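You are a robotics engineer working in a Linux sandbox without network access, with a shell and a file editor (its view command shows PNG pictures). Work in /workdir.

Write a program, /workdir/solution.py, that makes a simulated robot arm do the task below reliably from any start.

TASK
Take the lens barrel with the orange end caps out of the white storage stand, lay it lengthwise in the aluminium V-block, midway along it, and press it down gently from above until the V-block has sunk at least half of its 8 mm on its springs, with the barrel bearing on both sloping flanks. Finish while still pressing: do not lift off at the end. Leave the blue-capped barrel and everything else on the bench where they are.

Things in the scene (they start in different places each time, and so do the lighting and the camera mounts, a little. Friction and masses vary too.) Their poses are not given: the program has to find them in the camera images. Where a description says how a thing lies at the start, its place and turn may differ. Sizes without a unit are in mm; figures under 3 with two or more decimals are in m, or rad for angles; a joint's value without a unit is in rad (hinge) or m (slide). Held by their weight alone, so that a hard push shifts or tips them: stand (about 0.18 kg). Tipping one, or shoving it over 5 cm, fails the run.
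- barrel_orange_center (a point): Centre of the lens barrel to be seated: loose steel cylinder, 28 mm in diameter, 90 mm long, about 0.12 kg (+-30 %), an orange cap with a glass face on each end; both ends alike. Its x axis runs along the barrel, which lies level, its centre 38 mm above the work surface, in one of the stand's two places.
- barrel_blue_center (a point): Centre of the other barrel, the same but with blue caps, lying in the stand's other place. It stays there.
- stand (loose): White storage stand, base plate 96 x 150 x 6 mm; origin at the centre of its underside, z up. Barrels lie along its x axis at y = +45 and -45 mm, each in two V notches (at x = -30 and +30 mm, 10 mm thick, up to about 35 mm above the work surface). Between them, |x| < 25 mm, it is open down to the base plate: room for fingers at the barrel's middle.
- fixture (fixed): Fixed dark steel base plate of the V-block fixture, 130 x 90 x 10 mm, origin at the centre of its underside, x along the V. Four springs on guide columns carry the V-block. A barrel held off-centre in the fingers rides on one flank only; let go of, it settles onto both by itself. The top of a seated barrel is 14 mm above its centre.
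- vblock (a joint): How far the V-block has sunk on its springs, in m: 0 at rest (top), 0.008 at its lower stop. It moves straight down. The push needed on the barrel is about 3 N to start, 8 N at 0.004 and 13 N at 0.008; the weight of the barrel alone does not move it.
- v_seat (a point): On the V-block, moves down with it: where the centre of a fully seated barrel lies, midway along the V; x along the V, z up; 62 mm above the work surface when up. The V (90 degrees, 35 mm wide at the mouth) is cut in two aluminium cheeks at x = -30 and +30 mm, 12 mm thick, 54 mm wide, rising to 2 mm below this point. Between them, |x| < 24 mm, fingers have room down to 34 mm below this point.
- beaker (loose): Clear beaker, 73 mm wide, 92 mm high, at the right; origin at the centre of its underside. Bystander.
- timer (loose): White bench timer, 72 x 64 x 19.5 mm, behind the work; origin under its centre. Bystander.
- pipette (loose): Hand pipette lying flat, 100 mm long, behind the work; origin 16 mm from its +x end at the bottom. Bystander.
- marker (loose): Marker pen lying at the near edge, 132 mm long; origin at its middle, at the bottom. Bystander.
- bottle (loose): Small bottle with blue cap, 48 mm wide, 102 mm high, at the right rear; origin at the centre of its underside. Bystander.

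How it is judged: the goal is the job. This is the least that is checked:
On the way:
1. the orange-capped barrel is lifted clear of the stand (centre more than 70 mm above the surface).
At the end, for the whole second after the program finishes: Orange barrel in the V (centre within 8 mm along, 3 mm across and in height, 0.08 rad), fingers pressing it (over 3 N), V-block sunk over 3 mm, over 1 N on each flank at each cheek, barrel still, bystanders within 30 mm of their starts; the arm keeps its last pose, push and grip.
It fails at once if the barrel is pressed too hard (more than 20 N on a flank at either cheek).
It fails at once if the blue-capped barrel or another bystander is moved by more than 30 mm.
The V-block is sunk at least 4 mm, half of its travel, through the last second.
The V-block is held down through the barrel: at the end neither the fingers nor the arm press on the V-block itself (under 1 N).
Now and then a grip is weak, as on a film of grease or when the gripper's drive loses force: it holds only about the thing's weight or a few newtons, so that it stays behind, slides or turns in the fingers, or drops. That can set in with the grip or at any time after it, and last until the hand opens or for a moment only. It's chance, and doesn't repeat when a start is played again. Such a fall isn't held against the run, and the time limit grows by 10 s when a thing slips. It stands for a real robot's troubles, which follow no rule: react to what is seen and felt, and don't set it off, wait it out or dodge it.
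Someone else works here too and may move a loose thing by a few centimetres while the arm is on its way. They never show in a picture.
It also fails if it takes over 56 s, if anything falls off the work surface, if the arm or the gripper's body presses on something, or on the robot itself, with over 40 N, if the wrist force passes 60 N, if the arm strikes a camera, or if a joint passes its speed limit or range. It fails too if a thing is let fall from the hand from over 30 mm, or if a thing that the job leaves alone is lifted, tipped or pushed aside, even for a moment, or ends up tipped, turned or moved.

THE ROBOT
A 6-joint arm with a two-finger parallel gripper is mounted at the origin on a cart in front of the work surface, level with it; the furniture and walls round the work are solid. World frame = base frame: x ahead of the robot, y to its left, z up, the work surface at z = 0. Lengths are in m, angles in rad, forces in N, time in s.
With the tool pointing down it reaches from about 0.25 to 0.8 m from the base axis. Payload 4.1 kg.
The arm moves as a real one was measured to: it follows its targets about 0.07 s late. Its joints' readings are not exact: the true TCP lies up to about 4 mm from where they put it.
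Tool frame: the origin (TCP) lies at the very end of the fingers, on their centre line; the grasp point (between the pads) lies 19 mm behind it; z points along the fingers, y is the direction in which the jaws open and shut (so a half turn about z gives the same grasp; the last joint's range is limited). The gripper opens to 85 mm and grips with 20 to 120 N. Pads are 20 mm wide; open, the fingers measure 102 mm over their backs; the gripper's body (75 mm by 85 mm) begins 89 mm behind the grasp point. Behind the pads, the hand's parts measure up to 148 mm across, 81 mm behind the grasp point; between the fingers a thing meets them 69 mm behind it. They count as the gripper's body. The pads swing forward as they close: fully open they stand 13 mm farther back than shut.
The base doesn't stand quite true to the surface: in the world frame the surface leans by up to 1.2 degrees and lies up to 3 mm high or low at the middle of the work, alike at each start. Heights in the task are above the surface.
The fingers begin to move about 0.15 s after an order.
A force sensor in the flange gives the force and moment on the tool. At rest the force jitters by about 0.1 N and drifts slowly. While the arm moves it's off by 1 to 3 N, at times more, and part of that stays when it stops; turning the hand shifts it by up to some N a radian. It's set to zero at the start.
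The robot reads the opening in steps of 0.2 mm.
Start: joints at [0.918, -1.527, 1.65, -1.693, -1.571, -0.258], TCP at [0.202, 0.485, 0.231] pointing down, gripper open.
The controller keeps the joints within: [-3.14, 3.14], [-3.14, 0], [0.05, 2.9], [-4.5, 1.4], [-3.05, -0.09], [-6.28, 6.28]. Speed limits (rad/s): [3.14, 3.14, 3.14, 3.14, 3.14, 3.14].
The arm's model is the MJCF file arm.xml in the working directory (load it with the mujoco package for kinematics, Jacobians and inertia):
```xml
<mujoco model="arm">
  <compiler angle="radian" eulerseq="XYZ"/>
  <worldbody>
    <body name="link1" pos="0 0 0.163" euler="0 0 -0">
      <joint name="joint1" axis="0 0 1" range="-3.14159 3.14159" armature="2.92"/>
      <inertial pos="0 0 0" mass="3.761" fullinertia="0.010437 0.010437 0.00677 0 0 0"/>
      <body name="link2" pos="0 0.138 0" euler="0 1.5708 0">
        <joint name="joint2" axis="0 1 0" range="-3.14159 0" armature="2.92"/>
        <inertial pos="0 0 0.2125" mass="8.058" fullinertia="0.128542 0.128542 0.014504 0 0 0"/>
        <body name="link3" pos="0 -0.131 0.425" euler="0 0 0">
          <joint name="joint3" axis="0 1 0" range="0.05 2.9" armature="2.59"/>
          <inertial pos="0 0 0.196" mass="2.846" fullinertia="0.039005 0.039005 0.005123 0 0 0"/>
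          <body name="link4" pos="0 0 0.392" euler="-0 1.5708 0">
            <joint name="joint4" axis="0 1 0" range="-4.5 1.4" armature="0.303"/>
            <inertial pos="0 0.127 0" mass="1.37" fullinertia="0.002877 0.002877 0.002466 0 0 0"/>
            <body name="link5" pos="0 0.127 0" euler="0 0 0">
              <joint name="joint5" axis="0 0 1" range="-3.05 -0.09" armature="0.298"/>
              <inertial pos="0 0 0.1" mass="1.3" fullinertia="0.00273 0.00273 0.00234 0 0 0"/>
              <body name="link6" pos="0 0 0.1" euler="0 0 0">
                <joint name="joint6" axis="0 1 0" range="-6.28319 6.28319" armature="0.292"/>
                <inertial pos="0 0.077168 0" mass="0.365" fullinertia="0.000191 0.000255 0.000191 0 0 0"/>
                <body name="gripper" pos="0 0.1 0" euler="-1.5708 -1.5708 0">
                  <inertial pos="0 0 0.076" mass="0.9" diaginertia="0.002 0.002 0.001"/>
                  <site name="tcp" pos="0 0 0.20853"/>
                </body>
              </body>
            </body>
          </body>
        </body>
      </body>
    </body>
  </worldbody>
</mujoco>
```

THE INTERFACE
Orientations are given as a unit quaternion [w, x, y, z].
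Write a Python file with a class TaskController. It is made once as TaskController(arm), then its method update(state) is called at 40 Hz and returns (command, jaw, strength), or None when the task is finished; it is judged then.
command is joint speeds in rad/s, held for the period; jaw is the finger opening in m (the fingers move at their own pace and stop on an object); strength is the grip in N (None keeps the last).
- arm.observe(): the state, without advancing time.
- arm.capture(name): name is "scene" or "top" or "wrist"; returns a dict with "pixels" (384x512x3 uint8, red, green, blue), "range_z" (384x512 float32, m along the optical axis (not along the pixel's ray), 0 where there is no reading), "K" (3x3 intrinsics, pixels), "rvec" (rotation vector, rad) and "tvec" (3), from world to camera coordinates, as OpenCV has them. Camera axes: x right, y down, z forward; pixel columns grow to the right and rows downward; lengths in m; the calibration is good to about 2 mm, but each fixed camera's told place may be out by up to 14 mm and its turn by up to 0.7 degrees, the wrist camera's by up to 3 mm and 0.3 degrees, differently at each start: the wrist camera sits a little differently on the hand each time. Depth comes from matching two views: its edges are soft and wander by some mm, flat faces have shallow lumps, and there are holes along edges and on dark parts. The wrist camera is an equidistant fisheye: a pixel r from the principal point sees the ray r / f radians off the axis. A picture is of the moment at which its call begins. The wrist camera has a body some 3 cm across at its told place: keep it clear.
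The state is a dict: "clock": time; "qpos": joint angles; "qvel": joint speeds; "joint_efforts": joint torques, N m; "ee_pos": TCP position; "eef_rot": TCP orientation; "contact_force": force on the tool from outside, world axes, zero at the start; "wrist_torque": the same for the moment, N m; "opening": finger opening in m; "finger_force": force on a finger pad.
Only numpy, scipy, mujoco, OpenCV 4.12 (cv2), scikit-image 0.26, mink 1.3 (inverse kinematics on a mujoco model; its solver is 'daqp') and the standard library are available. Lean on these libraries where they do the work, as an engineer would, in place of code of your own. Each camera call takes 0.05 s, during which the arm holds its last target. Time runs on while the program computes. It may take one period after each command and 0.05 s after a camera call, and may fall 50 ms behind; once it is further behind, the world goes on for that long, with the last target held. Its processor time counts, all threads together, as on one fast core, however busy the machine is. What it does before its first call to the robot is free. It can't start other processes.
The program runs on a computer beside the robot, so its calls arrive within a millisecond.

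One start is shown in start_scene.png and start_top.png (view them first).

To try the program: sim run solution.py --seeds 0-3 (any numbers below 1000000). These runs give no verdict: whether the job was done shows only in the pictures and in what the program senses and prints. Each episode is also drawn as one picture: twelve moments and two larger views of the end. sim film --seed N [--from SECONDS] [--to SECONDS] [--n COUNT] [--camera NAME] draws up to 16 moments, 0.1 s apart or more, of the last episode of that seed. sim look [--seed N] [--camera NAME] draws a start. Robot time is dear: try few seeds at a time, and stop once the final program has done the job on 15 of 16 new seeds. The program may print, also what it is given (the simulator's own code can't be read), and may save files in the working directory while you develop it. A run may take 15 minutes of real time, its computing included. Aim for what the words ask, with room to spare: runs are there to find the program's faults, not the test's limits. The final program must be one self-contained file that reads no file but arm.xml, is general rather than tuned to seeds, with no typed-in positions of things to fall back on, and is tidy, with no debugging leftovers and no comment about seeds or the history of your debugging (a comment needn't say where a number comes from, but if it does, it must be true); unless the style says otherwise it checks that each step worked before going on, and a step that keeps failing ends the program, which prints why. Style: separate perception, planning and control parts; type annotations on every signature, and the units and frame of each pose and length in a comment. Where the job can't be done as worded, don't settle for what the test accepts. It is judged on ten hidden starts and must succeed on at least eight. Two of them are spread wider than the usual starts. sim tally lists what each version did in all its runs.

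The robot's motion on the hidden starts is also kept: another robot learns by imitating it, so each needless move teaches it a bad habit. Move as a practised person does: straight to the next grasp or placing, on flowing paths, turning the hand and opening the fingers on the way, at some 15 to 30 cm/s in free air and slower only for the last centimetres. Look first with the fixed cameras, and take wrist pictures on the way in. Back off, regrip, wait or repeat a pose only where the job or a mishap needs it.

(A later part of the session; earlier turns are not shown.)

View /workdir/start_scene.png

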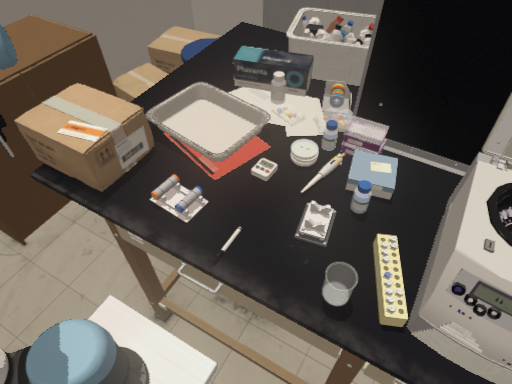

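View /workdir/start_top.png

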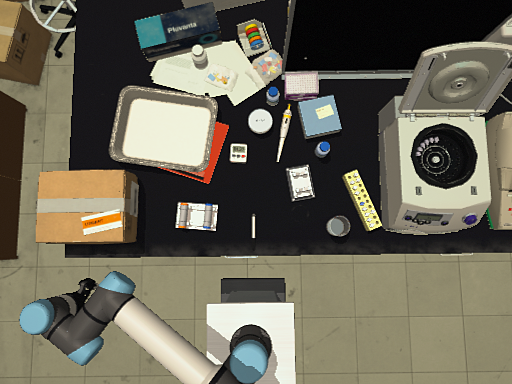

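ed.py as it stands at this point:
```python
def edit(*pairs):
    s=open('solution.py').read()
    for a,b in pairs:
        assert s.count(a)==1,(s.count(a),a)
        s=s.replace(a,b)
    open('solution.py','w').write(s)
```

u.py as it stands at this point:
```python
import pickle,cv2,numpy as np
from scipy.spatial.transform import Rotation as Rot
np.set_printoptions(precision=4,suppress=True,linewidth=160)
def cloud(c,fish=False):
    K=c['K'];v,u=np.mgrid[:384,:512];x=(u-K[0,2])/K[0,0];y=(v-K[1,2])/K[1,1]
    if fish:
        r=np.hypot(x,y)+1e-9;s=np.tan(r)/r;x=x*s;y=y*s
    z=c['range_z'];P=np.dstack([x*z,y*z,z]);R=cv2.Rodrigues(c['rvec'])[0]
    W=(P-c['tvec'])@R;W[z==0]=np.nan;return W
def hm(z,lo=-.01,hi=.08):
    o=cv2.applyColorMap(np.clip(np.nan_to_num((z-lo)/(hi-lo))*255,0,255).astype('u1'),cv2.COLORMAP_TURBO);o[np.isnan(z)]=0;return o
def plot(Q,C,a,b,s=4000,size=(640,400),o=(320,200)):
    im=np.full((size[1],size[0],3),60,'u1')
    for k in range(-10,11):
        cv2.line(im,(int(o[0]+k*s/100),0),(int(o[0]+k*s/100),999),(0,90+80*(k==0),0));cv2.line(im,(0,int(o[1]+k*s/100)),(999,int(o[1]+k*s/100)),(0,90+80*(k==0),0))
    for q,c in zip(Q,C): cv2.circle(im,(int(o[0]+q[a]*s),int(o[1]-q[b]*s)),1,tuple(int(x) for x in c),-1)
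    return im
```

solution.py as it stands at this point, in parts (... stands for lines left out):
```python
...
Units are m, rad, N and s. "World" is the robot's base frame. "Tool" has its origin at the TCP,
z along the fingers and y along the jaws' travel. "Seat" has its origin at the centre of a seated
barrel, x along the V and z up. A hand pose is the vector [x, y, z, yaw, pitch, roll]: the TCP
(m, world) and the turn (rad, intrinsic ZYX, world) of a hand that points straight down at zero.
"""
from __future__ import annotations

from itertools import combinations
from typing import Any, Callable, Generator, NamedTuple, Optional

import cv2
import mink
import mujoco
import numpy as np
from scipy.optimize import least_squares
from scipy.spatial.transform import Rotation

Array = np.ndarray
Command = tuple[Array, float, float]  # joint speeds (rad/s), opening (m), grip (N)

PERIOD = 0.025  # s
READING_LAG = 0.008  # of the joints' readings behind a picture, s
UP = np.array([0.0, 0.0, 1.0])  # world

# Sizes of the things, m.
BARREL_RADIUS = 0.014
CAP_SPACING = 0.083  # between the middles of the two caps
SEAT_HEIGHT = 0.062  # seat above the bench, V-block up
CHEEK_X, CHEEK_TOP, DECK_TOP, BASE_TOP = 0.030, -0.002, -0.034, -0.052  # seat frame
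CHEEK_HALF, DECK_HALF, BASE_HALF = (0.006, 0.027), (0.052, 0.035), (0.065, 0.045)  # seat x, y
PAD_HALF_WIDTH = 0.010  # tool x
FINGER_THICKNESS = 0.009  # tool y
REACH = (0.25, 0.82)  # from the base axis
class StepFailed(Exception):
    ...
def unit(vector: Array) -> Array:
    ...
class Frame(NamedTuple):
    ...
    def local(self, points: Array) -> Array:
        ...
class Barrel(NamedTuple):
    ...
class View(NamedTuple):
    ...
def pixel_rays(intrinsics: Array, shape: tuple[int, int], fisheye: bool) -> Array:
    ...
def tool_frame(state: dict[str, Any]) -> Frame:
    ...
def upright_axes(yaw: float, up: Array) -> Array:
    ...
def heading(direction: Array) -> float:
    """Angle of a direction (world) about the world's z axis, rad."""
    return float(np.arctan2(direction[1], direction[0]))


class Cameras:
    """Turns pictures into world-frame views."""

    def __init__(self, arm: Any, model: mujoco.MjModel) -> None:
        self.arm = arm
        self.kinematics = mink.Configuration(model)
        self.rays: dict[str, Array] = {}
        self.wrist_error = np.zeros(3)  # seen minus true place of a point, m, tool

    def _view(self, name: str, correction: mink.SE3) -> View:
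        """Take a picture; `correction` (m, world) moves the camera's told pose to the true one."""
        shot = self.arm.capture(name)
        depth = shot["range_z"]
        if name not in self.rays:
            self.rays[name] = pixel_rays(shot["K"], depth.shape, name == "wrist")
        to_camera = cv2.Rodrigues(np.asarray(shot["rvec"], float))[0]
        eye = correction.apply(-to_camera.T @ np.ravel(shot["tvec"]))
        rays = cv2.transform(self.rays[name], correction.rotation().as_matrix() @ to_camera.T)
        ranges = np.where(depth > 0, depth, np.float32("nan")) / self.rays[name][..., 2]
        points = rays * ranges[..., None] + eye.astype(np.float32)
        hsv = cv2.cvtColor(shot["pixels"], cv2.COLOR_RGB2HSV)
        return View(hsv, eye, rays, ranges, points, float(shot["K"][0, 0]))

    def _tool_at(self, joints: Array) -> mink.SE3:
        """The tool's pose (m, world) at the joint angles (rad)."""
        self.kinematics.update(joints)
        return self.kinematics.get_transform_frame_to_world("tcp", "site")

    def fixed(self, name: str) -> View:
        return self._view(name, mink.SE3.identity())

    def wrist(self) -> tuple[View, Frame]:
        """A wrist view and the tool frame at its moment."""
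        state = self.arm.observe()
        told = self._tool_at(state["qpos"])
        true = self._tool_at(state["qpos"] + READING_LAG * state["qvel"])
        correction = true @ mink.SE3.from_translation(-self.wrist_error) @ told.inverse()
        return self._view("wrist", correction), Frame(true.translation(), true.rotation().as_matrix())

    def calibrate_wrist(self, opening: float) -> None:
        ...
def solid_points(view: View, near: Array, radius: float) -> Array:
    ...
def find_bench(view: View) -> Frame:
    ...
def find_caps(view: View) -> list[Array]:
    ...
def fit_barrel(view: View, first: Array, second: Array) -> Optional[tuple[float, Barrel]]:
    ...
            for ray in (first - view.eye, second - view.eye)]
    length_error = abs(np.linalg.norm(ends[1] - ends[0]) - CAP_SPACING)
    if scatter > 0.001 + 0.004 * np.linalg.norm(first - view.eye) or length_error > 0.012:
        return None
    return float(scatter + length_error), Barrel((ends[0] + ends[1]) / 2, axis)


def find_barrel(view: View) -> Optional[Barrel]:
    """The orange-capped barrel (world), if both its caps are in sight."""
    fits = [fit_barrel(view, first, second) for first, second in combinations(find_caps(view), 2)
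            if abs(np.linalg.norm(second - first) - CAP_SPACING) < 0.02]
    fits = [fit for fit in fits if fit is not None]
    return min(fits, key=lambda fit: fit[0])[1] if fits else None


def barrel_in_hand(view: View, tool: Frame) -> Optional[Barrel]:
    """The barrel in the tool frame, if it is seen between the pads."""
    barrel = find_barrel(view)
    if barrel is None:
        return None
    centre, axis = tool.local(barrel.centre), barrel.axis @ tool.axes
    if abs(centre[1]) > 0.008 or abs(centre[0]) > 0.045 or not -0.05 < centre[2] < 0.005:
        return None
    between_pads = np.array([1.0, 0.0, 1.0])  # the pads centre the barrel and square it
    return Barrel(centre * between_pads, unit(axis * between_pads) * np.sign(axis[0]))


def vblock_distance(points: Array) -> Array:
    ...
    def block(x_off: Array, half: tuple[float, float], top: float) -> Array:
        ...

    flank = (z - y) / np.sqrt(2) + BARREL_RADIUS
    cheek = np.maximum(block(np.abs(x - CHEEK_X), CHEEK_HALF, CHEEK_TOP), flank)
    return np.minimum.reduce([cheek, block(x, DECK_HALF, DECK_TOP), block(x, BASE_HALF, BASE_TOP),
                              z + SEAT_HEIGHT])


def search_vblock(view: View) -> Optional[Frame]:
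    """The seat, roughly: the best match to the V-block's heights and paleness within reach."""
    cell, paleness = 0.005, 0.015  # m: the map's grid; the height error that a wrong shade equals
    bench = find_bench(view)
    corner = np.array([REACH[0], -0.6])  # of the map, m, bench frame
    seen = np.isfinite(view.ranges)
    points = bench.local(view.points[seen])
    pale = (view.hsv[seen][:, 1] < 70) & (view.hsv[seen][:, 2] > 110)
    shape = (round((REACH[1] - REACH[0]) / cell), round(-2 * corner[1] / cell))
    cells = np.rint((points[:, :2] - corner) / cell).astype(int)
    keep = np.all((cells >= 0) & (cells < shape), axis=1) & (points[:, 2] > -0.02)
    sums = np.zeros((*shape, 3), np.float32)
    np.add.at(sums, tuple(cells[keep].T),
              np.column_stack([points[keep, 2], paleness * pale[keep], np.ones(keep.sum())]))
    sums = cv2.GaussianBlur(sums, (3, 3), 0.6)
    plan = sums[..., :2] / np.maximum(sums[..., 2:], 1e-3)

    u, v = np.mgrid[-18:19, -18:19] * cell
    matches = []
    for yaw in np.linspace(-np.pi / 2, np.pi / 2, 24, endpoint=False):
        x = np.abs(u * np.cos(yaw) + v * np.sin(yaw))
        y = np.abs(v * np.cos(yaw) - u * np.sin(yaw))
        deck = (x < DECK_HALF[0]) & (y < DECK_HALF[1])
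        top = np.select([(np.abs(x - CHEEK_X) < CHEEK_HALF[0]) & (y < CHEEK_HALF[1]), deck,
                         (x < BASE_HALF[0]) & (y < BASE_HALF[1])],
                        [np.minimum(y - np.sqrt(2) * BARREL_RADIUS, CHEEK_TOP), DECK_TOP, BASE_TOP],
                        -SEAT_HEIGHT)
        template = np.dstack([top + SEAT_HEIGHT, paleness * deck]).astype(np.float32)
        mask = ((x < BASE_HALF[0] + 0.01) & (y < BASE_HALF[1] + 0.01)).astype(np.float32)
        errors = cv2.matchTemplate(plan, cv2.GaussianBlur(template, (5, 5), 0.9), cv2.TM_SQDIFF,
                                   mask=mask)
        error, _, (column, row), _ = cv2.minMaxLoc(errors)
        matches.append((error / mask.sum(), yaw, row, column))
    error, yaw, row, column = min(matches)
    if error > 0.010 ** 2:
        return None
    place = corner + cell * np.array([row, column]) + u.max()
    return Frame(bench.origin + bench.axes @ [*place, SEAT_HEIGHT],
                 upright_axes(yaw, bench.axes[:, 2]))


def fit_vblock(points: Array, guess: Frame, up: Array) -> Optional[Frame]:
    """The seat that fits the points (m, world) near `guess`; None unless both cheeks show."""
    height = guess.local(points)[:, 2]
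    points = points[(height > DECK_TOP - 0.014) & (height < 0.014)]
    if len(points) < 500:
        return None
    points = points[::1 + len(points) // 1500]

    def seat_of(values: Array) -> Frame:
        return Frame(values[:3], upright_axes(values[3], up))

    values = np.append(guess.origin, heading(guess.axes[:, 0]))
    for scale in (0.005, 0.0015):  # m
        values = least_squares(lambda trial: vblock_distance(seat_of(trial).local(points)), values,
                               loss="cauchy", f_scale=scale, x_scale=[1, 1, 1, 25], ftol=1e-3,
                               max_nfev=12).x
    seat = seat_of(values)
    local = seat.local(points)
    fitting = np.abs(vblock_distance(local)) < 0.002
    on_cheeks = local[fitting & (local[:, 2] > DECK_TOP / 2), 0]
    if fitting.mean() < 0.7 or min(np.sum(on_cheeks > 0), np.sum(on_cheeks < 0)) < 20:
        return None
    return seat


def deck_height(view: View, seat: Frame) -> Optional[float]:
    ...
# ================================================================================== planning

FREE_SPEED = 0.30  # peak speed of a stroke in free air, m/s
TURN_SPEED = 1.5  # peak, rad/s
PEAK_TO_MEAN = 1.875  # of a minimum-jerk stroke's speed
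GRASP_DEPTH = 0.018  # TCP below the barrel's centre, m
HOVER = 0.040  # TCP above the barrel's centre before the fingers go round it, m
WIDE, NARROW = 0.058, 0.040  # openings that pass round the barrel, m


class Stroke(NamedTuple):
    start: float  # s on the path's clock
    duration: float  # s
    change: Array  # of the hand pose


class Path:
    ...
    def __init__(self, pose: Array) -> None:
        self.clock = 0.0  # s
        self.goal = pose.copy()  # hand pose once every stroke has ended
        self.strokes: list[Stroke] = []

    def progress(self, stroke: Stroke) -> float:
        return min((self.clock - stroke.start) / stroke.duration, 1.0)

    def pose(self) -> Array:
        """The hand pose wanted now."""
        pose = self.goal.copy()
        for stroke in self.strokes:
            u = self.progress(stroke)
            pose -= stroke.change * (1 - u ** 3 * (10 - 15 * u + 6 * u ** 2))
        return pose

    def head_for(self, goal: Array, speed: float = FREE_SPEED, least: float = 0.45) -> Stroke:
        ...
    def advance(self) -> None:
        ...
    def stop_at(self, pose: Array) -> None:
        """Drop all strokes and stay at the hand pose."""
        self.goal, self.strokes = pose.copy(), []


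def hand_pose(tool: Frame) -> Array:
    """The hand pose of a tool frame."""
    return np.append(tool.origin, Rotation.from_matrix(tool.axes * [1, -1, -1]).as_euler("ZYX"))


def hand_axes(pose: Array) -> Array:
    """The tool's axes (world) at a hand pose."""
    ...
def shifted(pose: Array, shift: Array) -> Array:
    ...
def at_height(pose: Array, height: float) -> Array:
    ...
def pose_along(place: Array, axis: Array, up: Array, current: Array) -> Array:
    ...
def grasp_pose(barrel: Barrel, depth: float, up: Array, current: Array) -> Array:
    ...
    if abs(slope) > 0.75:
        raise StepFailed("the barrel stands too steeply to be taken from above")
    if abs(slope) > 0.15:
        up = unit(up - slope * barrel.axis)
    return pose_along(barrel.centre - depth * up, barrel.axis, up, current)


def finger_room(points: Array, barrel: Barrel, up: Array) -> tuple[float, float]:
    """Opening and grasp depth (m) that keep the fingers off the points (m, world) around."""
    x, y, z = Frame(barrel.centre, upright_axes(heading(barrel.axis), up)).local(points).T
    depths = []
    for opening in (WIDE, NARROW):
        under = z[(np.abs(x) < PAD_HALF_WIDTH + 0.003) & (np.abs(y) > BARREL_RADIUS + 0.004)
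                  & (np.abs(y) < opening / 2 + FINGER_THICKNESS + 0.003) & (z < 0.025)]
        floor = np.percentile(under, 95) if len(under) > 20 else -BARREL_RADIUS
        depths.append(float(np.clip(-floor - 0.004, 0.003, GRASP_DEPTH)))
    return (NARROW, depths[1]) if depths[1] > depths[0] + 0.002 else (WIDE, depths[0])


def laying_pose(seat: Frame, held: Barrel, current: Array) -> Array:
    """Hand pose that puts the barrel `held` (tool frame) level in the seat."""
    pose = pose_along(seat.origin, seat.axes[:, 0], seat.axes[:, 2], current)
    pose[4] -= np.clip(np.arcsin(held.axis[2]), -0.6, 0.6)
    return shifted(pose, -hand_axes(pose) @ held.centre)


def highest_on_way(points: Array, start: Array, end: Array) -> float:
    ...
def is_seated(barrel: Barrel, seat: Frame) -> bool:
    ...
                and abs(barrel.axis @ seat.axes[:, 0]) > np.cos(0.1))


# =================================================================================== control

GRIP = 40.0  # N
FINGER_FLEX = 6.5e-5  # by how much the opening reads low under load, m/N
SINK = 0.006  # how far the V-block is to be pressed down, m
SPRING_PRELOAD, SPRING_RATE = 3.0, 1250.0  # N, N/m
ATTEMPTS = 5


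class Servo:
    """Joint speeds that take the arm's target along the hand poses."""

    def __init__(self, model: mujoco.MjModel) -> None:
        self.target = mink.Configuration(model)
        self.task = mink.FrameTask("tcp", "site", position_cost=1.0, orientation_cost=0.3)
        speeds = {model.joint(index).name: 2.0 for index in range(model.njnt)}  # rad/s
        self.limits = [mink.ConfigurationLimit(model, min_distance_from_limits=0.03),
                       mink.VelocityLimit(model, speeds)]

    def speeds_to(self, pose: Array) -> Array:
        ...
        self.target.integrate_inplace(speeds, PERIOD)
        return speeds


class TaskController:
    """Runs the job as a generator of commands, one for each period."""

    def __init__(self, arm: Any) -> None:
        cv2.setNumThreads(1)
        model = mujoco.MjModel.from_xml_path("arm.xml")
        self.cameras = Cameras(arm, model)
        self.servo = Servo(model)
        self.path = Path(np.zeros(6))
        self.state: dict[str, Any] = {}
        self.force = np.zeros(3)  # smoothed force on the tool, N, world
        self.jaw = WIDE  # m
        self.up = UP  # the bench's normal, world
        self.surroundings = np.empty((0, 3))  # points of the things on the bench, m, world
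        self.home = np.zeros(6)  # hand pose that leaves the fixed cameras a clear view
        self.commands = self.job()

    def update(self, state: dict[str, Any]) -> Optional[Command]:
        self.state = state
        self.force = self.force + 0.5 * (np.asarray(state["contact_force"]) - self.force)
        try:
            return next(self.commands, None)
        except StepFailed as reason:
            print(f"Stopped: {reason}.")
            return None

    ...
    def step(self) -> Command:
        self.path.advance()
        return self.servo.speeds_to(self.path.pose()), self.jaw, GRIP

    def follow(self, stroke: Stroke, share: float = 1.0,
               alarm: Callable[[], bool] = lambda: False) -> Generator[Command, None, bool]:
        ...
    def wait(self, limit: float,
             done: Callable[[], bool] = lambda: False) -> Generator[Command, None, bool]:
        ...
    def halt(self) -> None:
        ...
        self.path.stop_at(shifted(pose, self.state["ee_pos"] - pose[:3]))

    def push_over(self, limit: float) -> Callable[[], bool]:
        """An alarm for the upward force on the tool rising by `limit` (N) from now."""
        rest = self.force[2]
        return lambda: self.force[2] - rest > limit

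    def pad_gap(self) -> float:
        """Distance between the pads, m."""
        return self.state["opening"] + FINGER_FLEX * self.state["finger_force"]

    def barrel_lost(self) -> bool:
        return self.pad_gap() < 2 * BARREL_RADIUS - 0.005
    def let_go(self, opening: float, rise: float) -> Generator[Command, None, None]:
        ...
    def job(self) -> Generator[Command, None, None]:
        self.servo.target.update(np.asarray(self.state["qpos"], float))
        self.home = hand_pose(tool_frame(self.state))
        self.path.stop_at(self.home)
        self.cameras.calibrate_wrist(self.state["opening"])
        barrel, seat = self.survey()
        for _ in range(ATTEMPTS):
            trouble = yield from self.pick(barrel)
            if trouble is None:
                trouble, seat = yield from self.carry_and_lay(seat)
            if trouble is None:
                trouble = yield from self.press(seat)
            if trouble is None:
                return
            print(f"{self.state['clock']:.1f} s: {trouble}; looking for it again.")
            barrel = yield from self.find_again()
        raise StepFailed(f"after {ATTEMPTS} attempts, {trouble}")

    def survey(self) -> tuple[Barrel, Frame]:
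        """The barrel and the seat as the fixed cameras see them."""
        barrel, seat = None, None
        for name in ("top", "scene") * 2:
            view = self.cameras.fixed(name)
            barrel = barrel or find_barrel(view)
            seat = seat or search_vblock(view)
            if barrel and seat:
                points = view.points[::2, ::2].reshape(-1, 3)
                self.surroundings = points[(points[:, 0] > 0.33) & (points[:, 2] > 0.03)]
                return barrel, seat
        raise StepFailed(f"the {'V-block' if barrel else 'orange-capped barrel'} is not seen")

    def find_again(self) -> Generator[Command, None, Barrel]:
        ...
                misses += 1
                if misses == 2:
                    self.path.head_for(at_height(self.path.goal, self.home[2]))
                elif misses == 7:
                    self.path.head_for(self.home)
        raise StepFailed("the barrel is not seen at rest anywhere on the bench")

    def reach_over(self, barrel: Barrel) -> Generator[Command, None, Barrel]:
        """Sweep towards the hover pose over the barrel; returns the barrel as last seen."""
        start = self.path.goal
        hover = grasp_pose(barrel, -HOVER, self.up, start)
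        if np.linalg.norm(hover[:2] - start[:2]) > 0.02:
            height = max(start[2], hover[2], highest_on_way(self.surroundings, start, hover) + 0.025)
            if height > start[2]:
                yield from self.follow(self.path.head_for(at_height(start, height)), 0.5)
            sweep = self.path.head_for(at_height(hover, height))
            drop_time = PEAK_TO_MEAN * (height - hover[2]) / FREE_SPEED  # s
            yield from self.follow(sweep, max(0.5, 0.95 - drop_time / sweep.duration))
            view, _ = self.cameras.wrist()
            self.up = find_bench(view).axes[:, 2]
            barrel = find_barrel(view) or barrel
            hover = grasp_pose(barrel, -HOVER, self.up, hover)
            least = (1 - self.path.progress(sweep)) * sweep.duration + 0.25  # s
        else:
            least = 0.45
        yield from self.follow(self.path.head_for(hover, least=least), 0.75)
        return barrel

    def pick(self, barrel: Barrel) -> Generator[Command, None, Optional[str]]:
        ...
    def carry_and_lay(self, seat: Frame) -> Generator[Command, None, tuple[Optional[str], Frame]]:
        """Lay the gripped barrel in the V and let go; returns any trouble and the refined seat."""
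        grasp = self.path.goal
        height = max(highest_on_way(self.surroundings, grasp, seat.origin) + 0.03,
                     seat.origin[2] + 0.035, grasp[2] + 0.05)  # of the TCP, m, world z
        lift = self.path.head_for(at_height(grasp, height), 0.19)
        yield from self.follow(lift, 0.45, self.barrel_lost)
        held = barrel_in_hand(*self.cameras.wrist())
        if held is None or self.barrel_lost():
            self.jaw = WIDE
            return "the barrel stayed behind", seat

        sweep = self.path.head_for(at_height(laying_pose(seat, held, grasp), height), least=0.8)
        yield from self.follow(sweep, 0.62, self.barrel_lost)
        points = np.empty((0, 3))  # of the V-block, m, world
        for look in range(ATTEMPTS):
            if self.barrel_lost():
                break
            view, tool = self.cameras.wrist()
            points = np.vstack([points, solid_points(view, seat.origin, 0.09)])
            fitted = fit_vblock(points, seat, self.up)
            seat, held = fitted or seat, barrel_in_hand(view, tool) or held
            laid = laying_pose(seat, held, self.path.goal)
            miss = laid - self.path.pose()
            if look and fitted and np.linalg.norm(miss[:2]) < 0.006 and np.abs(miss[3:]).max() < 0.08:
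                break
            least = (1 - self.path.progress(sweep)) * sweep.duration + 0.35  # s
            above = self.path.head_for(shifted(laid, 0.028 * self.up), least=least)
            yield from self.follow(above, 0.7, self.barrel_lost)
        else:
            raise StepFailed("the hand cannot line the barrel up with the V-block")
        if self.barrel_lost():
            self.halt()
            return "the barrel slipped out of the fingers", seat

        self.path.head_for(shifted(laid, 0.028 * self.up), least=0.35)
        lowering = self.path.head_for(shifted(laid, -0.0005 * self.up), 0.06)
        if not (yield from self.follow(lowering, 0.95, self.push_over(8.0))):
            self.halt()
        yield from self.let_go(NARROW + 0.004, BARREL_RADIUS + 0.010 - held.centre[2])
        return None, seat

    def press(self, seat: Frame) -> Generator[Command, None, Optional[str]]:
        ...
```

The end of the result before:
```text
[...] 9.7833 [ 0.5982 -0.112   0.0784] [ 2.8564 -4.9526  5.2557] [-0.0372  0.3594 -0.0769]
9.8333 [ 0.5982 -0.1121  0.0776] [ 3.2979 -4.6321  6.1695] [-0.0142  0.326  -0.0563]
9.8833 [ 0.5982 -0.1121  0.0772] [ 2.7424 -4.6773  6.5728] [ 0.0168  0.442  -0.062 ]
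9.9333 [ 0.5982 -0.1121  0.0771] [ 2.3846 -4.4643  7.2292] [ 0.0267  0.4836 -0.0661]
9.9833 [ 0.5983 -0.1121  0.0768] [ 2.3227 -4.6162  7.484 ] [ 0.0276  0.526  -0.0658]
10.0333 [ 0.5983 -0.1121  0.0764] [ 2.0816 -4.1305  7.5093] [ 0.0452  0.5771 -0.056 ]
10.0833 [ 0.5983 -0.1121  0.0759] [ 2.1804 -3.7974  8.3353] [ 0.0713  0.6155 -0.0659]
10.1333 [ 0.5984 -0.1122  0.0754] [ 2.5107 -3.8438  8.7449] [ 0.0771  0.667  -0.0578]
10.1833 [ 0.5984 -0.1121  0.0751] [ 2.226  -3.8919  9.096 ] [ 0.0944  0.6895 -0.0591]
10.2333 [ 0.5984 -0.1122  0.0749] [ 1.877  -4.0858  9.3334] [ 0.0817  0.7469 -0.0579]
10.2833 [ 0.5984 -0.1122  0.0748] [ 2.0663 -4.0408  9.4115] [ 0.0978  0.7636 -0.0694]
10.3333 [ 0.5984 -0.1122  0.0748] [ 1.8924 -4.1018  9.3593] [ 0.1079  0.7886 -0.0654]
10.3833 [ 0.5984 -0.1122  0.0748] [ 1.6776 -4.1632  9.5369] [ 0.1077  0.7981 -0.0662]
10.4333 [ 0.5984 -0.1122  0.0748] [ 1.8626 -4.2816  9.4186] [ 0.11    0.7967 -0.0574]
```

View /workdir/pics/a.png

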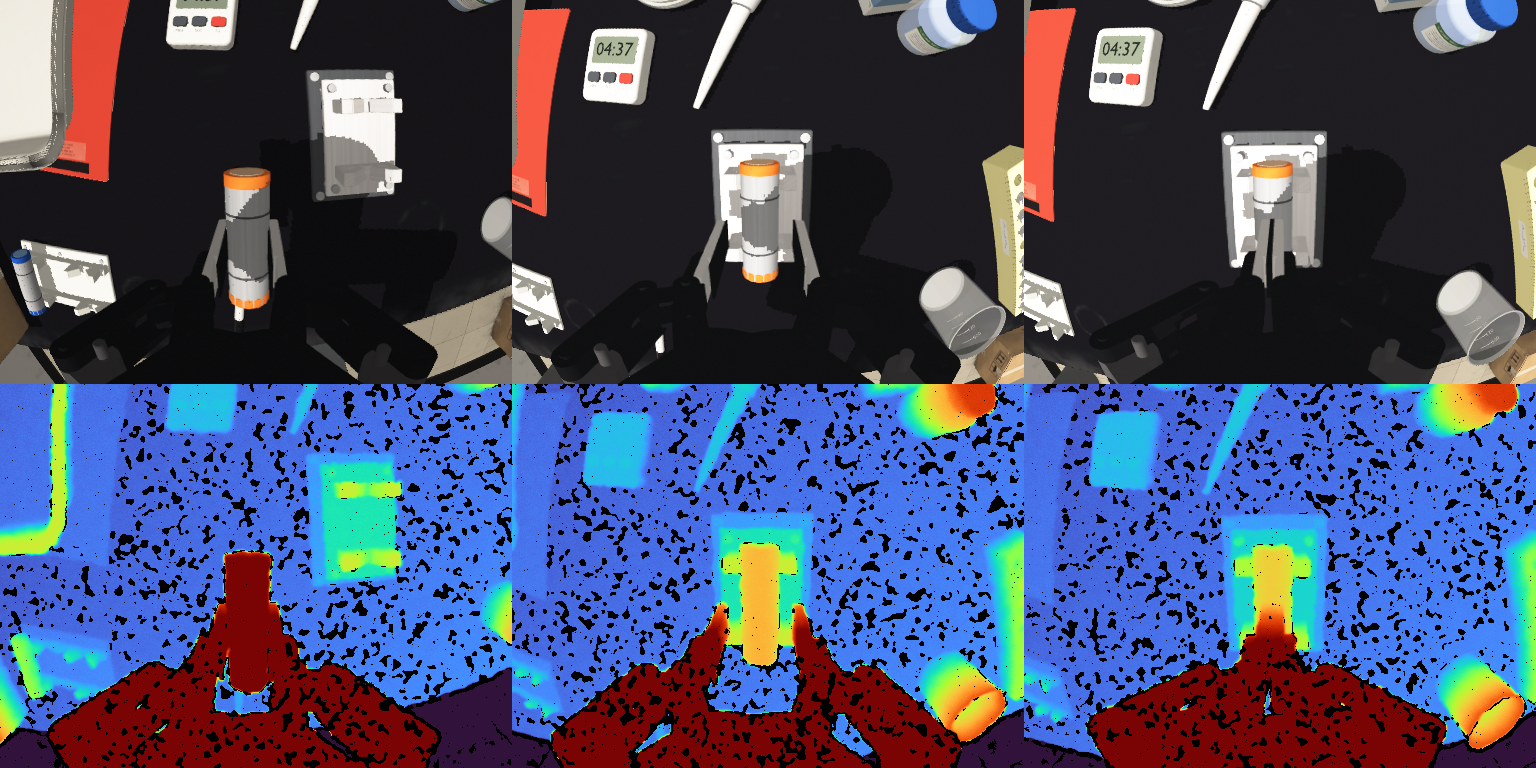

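```bash
cd /workdir; python - <<'E'
from ed import edit
rev=[('''        self.rays: dict[str, Array] = {}
''','''        self.kinematics = mink.Configuration(model)
        self.rays: dict[str, Array] = {}
'''),
('''    def __init__(self, arm: Any) -> None:
        self.arm = arm
''','''    def __init__(self, arm: Any, model: mujoco.MjModel) -> None:
        self.arm = arm
'''),
('''    def _view(self, name: str, error: Array) -> View:
        """Take a picture; `error` (m, world) is taken off the camera's told place."""
''','''    def _view(self, name: str, correction: mink.SE3) -> View:
        """Take a picture; `correction` (m, world) moves the camera's told pose to the true one."""
'''),
('''        eye = -to_camera.T @ np.ravel(shot["tvec"]) - error
        rays = cv2.transform(self.rays[name], to_camera.T)
''','''        eye = correction.apply(-to_camera.T @ np.ravel(shot["tvec"]))
        rays = cv2.transform(self.rays[name], correction.rotation().as_matrix() @ to_camera.T)
'''),
("self._view(name, np.zeros(3))","self._view(name, mink.SE3.identity())"),
('''        tool = tool_frame(self.arm.observe())
        return self._view("wrist", tool.axes @ self.wrist_error), tool
''','''        state = self.arm.observe()
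        told = self._tool_at(state["qpos"])
        true = self._tool_at(state["qpos"] + READING_LAG * state["qvel"])
        correction = true @ mink.SE3.from_translation(-self.wrist_error) @ told.inverse()
        return self._view("wrist", correction), Frame(true.translation(), true.rotation().as_matrix())
'''),
('''    def fixed(self''','''    def _tool_at(self, joints: Array) -> mink.SE3:
        """The tool's pose (m, world) at the joint angles (rad)."""
        self.kinematics.update(joints)
        return self.kinematics.get_transform_frame_to_world("tcp", "site")

    def fixed(self'''),
("PERIOD = 0.025  # s\n","PERIOD = 0.025  # s\nREADING_LAG = 0.008  # of the joints' readings behind a picture, s\n"),
('''    def __init__(self) -> None:
        model = mujoco.MjModel.from_xml_path("arm.xml")
''','''    def __init__(self, model: mujoco.MjModel) -> None:
'''),
('''        self.cameras = Cameras(arm)
        self.servo = Servo()
''','''        model = mujoco.MjModel.from_xml_path("arm.xml")
        self.cameras = Cameras(arm, model)
        self.servo = Servo(model)
''')]
edit(*[(b,a) for a,b in rev])
s=open('solution.py').read()
def between(a,b): return s[s.index(a):s.index(b)] if b else s[s.index(a):]
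edit((between("def finger_room","def laying_pose"),'''def choose_grip(points: Array, barrel: Barrel, up: Array) -> Grip:
    """The grip nearest the barrel's middle that keeps the fingers off the points (m, world)."""
    side = unit(np.cross(up, barrel.axis))
    axes = np.column_stack([barrel.axis, side, np.cross(barrel.axis, side)])
    x, y, z = Frame(barrel.centre, axes).local(points).T
    options = []
    for along, opening in product((0.0, -0.01, 0.01, -0.02, 0.02), (WIDE, NARROW)):
        under = z[(np.abs(x - along) < PAD_HALF_WIDTH + 0.003) & (np.abs(y) > BARREL_RADIUS + 0.004)
                  & (np.abs(y) < opening / 2 + FINGER_THICKNESS + 0.003) & (z < 0.025)]
        floor = np.percentile(under, 95) if len(under) > 20 else -BARREL_RADIUS
        depth = min(float(-floor - 0.004), GRASP_DEPTH)
        merit = min(depth, 0.012) - 0.25 * abs(along) + 0.1 * opening
        options.append((merit, Grip(along, max(depth, 0.004), opening)))
    return max(options)[1]


'''),
("from itertools import combinations","from itertools import combinations, product"),
('''class Stroke(NamedTuple):''','''class Grip(NamedTuple):
    along: float  # from the barrel's centre along its axis, m
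    depth: float  # TCP beyond the barrel's axis, m
    opening: float  # on the way in, m


class Stroke(NamedTuple):'''),
('''level in the seat."""''','''level in the seat.

    The fingers stay between the cheeks even if the barrel is held far from its middle.
    """'''),
('''    return shifted(pose, -hand_axes(pose) @ held.centre)
''','''    room = CHEEK_X - CHEEK_HALF[0] - PAD_HALF_WIDTH - 0.003  # m
    centre = np.append(np.clip(held.centre[0], -room, room), held.centre[1:])  # m, tool
    return shifted(pose, -hand_axes(pose) @ centre)
'''),
("SINK = 0.006 ","SINK = 0.0062 "),
("ATTEMPTS = 5\n","SENSOR_LEVER = 0.21  # from the force sensor to the fingertips, m\nGIVE = 4e-4  # sideways speed with which the pressing hand yields, m/s per N\nATTEMPTS = 5\n"),
('''        self.jaw = WIDE  # m
''','''        self.moment = np.zeros(3)  # smoothed moment on the tool, N m, world
        self.free_moment: Optional[Array] = None  # the same before contact; set while pressing
        self.jaw = WIDE  # m
'''),
('''        try:
            return next''','''        self.moment = self.moment + 0.5 * (np.asarray(state["wrist_torque"]) - self.moment)
        try:
            return next'''),
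('''        self.path.advance()
''','''        self.path.advance()
        self.path.goal = shifted(self.path.goal, GIVE * PERIOD * self.side_force())
'''),
('''    def pad_gap(self)''','''    def side_force(self) -> Array:
        """Sideways force on the pressing fingertips (N, world), from the wrist's moment."""
        if self.free_moment is None:
            return np.zeros(3)
        return np.cross(self.up, self.moment - self.free_moment) / SENSOR_LEVER

    def pad_gap(self)'''),
(between("    def reach_over",None),'''    def reach_over(self, barrel: Barrel) -> Generator[Command, None, None]:
        """Sweep towards the hover pose over the barrel, and return just before it is reached."""
        start, least = self.path.goal, 0.45  # hand pose; s
        level = Barrel(barrel.centre, upright_axes(heading(barrel.axis), self.up)[:, 0])
        hover = grasp_pose(level, -HOVER, self.up, start)
        if np.linalg.norm(hover[:2] - start[:2]) > 0.02:
            height = max(start[2], hover[2], highest_on_way(self.surroundings, start, hover) + 0.025)
            if height > start[2]:
                yield from self.follow(self.path.head_for(at_height(start, height)), 0.5)
            sweep = self.path.head_for(at_height(hover, height))
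            drop_time = PEAK_TO_MEAN * (height - hover[2]) / FREE_SPEED  # s
            yield from self.follow(sweep, max(0.5, 0.95 - drop_time / sweep.duration))
            view, _ = self.cameras.wrist()
            self.up = find_bench(view).axes[:, 2]
            hover = grasp_pose(find_barrel(view) or level, -HOVER, self.up, hover)
            least = max(least, self.path.time_left(sweep) + 0.2)
        yield from self.follow(self.path.head_for(hover, least=least), 0.75)

    def pick(self, rough: Barrel) -> Generator[Command, None, Optional[str]]:
        """Grip the barrel, known roughly (world); returns what went wrong, if anything."""
        yield from self.reach_over(rough)
        for _ in range(ATTEMPTS):
            view, _ = self.cameras.wrist()
            barrel = find_barrel(view)
            if barrel is None:
                return "the barrel is not under the hand"
            grip = choose_grip(solid_points(view, barrel.centre, 0.07), barrel, self.up)
            self.jaw = grip.opening
            aim = Barrel(barrel.centre + grip.along * barrel.axis, barrel.axis)
            hover = grasp_pose(aim, -HOVER, self.up, self.path.goal)
            miss = hover - self.path.pose()
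            if np.linalg.norm(miss[:2]) < 0.008 and np.abs(miss[3:]).max() < 0.15:
                break
            yield from self.follow(self.path.head_for(hover, 0.15), 0.9)
        else:
            return "the barrel keeps moving"
        self.path.head_for(hover, least=0.35)
        descent = self.path.head_for(grasp_pose(aim, grip.depth, self.up, hover), 0.14)
        clear = yield from self.follow(descent, 0.9, self.push_over(10.0))
        if not clear:
            self.halt()
        now = find_barrel(self.cameras.wrist()[0]) or barrel
        if not clear or np.linalg.norm(now.centre - barrel.centre) > 0.006:
            yield from self.follow(self.path.head_for(hover))
            return "the fingers did not come down round the barrel"

        self.jaw = 0.0
        yield from self.wait(0.8, lambda: self.state["finger_force"] > GRIP / 2 or self.barrel_lost())
        yield from self.wait(0.05)
        if abs(self.pad_gap() - 2 * BARREL_RADIUS) > 0.004:
            yield from self.let_go(grip.opening, HOVER + grip.depth)
            return "the fingers did not close on the barrel"
        return None

    def carry_and_lay(self, seat: Frame) -> Generator[Command, None, tuple[Optional[str], Frame]]:
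        """Lay the gripped barrel in the V and let go; returns any trouble and the refined seat."""
        grasp = self.path.goal
        height = max(highest_on_way(self.surroundings, grasp, seat.origin) + 0.03,
                     seat.origin[2] + 0.035, grasp[2] + 0.05)  # of the TCP, m, world z
        lift = self.path.head_for(at_height(grasp, height), 0.19)
        yield from self.follow(lift, 0.45)
        held = barrel_in_hand(*self.cameras.wrist())
        if held is None or self.barrel_lost():
            return "the barrel stayed behind", seat

        sweep = self.path.head_for(at_height(laying_pose(seat, held, grasp), height), least=0.8)
        yield from self.follow(sweep, 0.65, self.barrel_lost)
        points = np.empty((0, 3))  # of the V-block, m, world
        for look in range(ATTEMPTS):
            if self.barrel_lost():
                self.path.brake()
                return "the barrel slipped out of the fingers", seat
            view, tool = self.cameras.wrist()
            points = np.vstack([points, solid_points(view, seat.origin, 0.09)])
            fitted = fit_vblock(points, seat, self.up)
            seat, held = fitted or seat, barrel_in_hand(view, tool) or held
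            laid = laying_pose(seat, held, self.path.goal)
            above, miss = shifted(laid, 0.030 * self.up), laid - self.path.pose()
            if look and fitted and np.linalg.norm(miss[:2]) < 0.008 and np.abs(miss[3:]).max() < 0.08:
                break
            stroke = self.path.head_for(above, least=max(self.path.time_left(sweep) + 0.2, 0.5))
            yield from self.follow(stroke, 0.7, self.barrel_lost)
        else:
            raise StepFailed("the hand cannot line the barrel up with the V-block")

        self.path.head_for(above, least=0.3)
        lowering, blocked = self.path.head_for(laid, 0.08), self.push_over(8.0)
        if not (yield from self.follow(lowering, 0.9, lambda: blocked() or self.barrel_lost())):
            self.halt()
        clear_height = seat.origin[2] + BARREL_RADIUS + FINGERTIP_CLEARANCE  # m, world z
        yield from self.let_go(NARROW + 0.004, max(clear_height - self.path.goal[2], 0.01))
        return None, seat

    def press(self, seat: Frame) -> Generator[Command, None, Optional[str]]:
        """Press the laid barrel with shut fingertips and stay; returns any trouble."""
        view, _ = self.cameras.wrist()
        barrel, deck_up = find_barrel(view), deck_height(view, seat)
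        if barrel is None or deck_up is None or not is_seated(barrel, seat):
            return "the barrel is not seen seated midway in the V"
        self.jaw = 0.0
        crest = seat.local(barrel.centre) * [0, 1, 1] + BARREL_RADIUS * UP  # m, seat
        top = pose_along(seat.origin + seat.axes @ crest, barrel.axis, self.up, self.path.goal)
        self.path.head_for(shifted(top, FINGERTIP_CLEARANCE * self.up))
        if not (yield from self.wait(1.5, lambda: self.state["opening"] < 0.015)):
            raise StepFailed("the fingers do not shut above the barrel")

        rest, free_moment = self.force[2], self.moment  # N; N m, world
        touch_force, too_hard = SPRING_PRELOAD + 1.5, self.push_over(17.0)  # N; alarm
        descent = self.path.head_for(shifted(top, -(SINK + 0.008) * self.up), 0.03)
        if (yield from self.follow(descent, 1.0, self.push_over(touch_force))):
            yield from self.follow(self.path.head_for(shifted(top, HOVER * self.up)))
            return "the fingertips did not meet the barrel"
        self.free_moment = free_moment
        sunk = (self.force[2] - rest - SPRING_PRELOAD) / SPRING_RATE  # m
        self.path.stop_at(self.path.pose())
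        sunk += self.state["ee_pos"][2] - self.path.goal[2]  # once the arm has caught up
        for _ in range(ATTEMPTS):
            stroke = self.path.head_for(shifted(self.path.goal, (sunk - SINK) * self.up), 0.02, 0.3)
            if not (yield from self.follow(stroke, 1.0, lambda: sunk < SINK and too_hard())):
                self.halt()
            yield from self.wait(0.2)
            yield from self.wait(1.0, lambda: np.linalg.norm(self.side_force()) < 0.3)
            deck = deck_height(self.cameras.wrist()[0], seat)
            if deck is None:
                sunk = SINK
                continue
            sunk, push = deck_up - deck, self.force[2] - rest  # m, N
            if abs(sunk - SINK) < 0.001 and push > touch_force:
                print(f"Done: the V-block is {1000 * sunk:.1f} mm down under {push:.1f} N.")
                return None
        raise StepFailed("the V-block is not seen to sink as it should")
'''),
("WIDE, NARROW =","FINGERTIP_CLEARANCE = 0.010  # TCP above the laid barrel while the fingers shut, m\nWIDE, NARROW ="),
('''    def pose(self) -> Array:
''','''    def time_left(self, stroke: Stroke) -> float:
        """Until the stroke ends, s."""
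        return (1 - self.progress(stroke)) * stroke.duration

    def pose(self) -> Array:
'''),
('''        self.goal, self.strokes = pose.copy(), []
''','''        self.goal, self.strokes = pose.copy(), []

    def brake(self, duration: float = 0.3) -> None:
        """Come smoothly to rest within `duration` (s), on the second half of a stroke."""
        pose = self.pose()
        self.advance()
        change = (self.pose() - pose) / PERIOD * 2 * duration / PEAK_TO_MEAN
        self.goal = pose + change / 2
        self.strokes = [Stroke(self.clock - duration, 2 * duration, change)]
'''),
('''            trouble = yield from self.pick(barrel)
            if trouble is None:
                trouble, seat = yield from self.carry_and_lay(seat)
''','''            if is_seated(barrel, seat):
                trouble = None
                yield from self.reach_over(barrel)
            else:
                trouble = yield from self.pick(barrel)
                if trouble is None:
                    trouble, seat = yield from self.carry_and_lay(seat)
'''))
E
sed -i "s/'finger_room'/'choose_grip'/" rec.txt
cat > sm.py <<'E'
from u import *
import sys, solution as S
for f in sys.argv[1:]:
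    P,L,E,cal=pickle.load(open(f,'rb'))
    try:
        seat=S.Frame(*[e[3] for e in E if e[1]=='fit_vblock' and e[3]][-1]);B=[e[3] for e in E if e[1]=='find_barrel' and e[3]];b=B[-1]
        co=[e[3] for e in E if e[1]=='search_vblock' and e[3]][-1]
        F=np.array([l[0]['contact_force'] for l in L]);M=np.array([l[0]['wrist_torque'] for l in L]);Z=np.array([l[0]['ee_pos'][2] for l in L]);O=np.array([l[0]['opening'] for l in L])
        k=np.where(O>.012)[0][-1];F0=F[k-3:k+5].mean(0);c=k+np.argmax(F[k:,2]-F0[2]>2.3);zc=(Z[c]+Z[c-1])/2
        g=np.argmax([l[0]['finger_force']>20 for l in L])
        print(f[5:-4],'pics',len(P),'none',[(e[0],e[1]) for e in E if e[3] is None],'b-seat',(seat.local(b[0])*1e3).round(1),'coarse',(seat.local(co[0])*1e3).round(0),'db',[round(1e3*np.linalg.norm(B[i][0]-B[i+1][0])) for i in range(3)],f'zbias {1e3*(b[0][2]+.014-zc):.1f} travel {1e3*(zc-Z[-1]):.1f}','F',(F[-3:].mean(0)-F0).round(1),'M',(M[-3:].mean(0)-M[k-3:k+5].mean(0))[:2].round(2),'gripF',(F[g+2]-F[g-6]).round(1))
    except Exception as e: print(f,'ERR',e)
E
cat > go.sh <<'E'
cat solution.py rec.txt $2 > dev.py; sim run dev.py --seeds $1 | tee out.txt | grep -v -e printed: | sed 's/(forces smoothed.*limit)//'; python sm.py $(grep -o 'data/r[^ ]*pkl' out.txt)
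E
bash go.sh 1-6
```

```text
seed 1: ran (11.0 s, 0.1 s of it while the program computed)
  peaks : {'wrist_N': 9.22, 'joint_speed': 0.2}
    Done: the V-block is 5.9 mm down under 9.9 N.
    data/r15188_45.pkl t= 9.65 cal [-1.9 -0.6  0. ]
seed 2: ran (11.96 s, 0.11 s of it while the program computed)
  peaks : {'wrist_N': 8.94, 'joint_speed': 0.33}
    Done: the V-block is 5.9 mm down under 9.2 N.
    data/r15199_2c.pkl t= 10.6083 cal [-3.   1.7  0. ]
seed 3: ran (10.9 s, 0.1 s of it while the program computed)
  peaks : {'wrist_N': 9.35, 'joint_speed': 0.2}
    Done: the V-block is 6.4 mm down under 9.9 N.
    data/r15189_04.pkl t= 9.55 cal [-0.2  1.6  0. ]
seed 4: ran (13.74 s, 0.09 s of it while the program computed)
  peaks : {'wrist_N': 8.95, 'joint_speed': 0.34}
    Done: the V-block is 5.7 mm down under 9.3 N.
    data/r15193_3f.pkl t= 12.3917 cal [0.1 1.4 0. ]
seed 5: ran (11.51 s, 0.08 s of it while the program computed)
  peaks : {'wrist_N': 8.43, 'joint_speed': 0.19}
    Done: the V-block is 5.3 mm down under 9.2 N.
    data/r15213_1f.pkl t= 10.1583 cal [1.2 2.1 0. ]
seed 6: ran (11.61 s, 0.13 s of it while the program computed)
  peaks : {'wrist_N': 9.54, 'joint_speed': 0.2}
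    Done: the V-block is 6.5 mm down under 10.2 N.
    data/r15214_ea.pkl t= 10.2583 cal [-0.9  2.1  0. ]
seed 1 drawn, picture: /workdir/pics/film_10_1.png
seed 2 drawn, picture: /workdir/pics/film_10_2.png
seed 3 drawn, picture: /workdir/pics/film_10_3.png
seed 4 drawn, picture: /workdir/pics/film_10_4.png
seed 5 drawn, picture: /workdir/pics/film_10_5.png
seed 6 drawn, picture: /workdir/pics/film_10_6.png
6 run
r15188_45 pics 10 none [] b-seat [-0.3 -0.1 -0.4] coarse [-6. 25. -9.] db [28, 1, 0] zbias 1.9 travel 6.1 F [-0.2  0.1  9.8] M [0.04 0.05] gripF [-1.7 -0.5  5.4]
r15199_2c pics 10 none [] b-seat [-0.4  0.9 -0.5] coarse [12.  2. 12.] db [12, 2, 0] zbias 0.4 travel 6.2 F [-0.2  0.7  9.4] M [ 0.06 -0.  ] gripF [-1.4 -0.   4.7]
r15189_04 pics 11 none [(1, 'find_barrel')] b-seat [-0.3 -0.4 -0.5] coarse [ -2. -12.  -0.] db [9, 0, 1] zbias 2.6 travel 6.8 F [-0.3  0.5  9.9] M [0.04 0.04] gripF [-1.3 -0.3  4.8]
r15193_3f pics 11 none [(1, 'find_barrel')] b-seat [-0.3  0.2 -0.5] coarse [ -9.   8. -19.] db [15, 1, 0] zbias -1.1 travel 6.2 F [1.  0.5 9.4] M [ 0.06 -0.  ] gripF [-1.8 -0.6  5.1]
r15213_1f pics 10 none [] b-seat [-0.4  0.7 -0.3] coarse [-1.  5. -4.] db [14, 0, 1] zbias -1.1 travel 5.5 F [0.1 0.2 9.2] M [0.06 0.02] gripF [-1.2 -1.1  3.8]
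r15214_ea pics 10 none [] b-seat [-0.4  0.2 -0.2] coarse [ 5. -5. -0.] db [9, 0, 1] zbias 2.7 travel 6.9 F [ 0.4  0.3 10.2] M [0.06 0.03] gripF [-1.3 -1.3  5.1]
```

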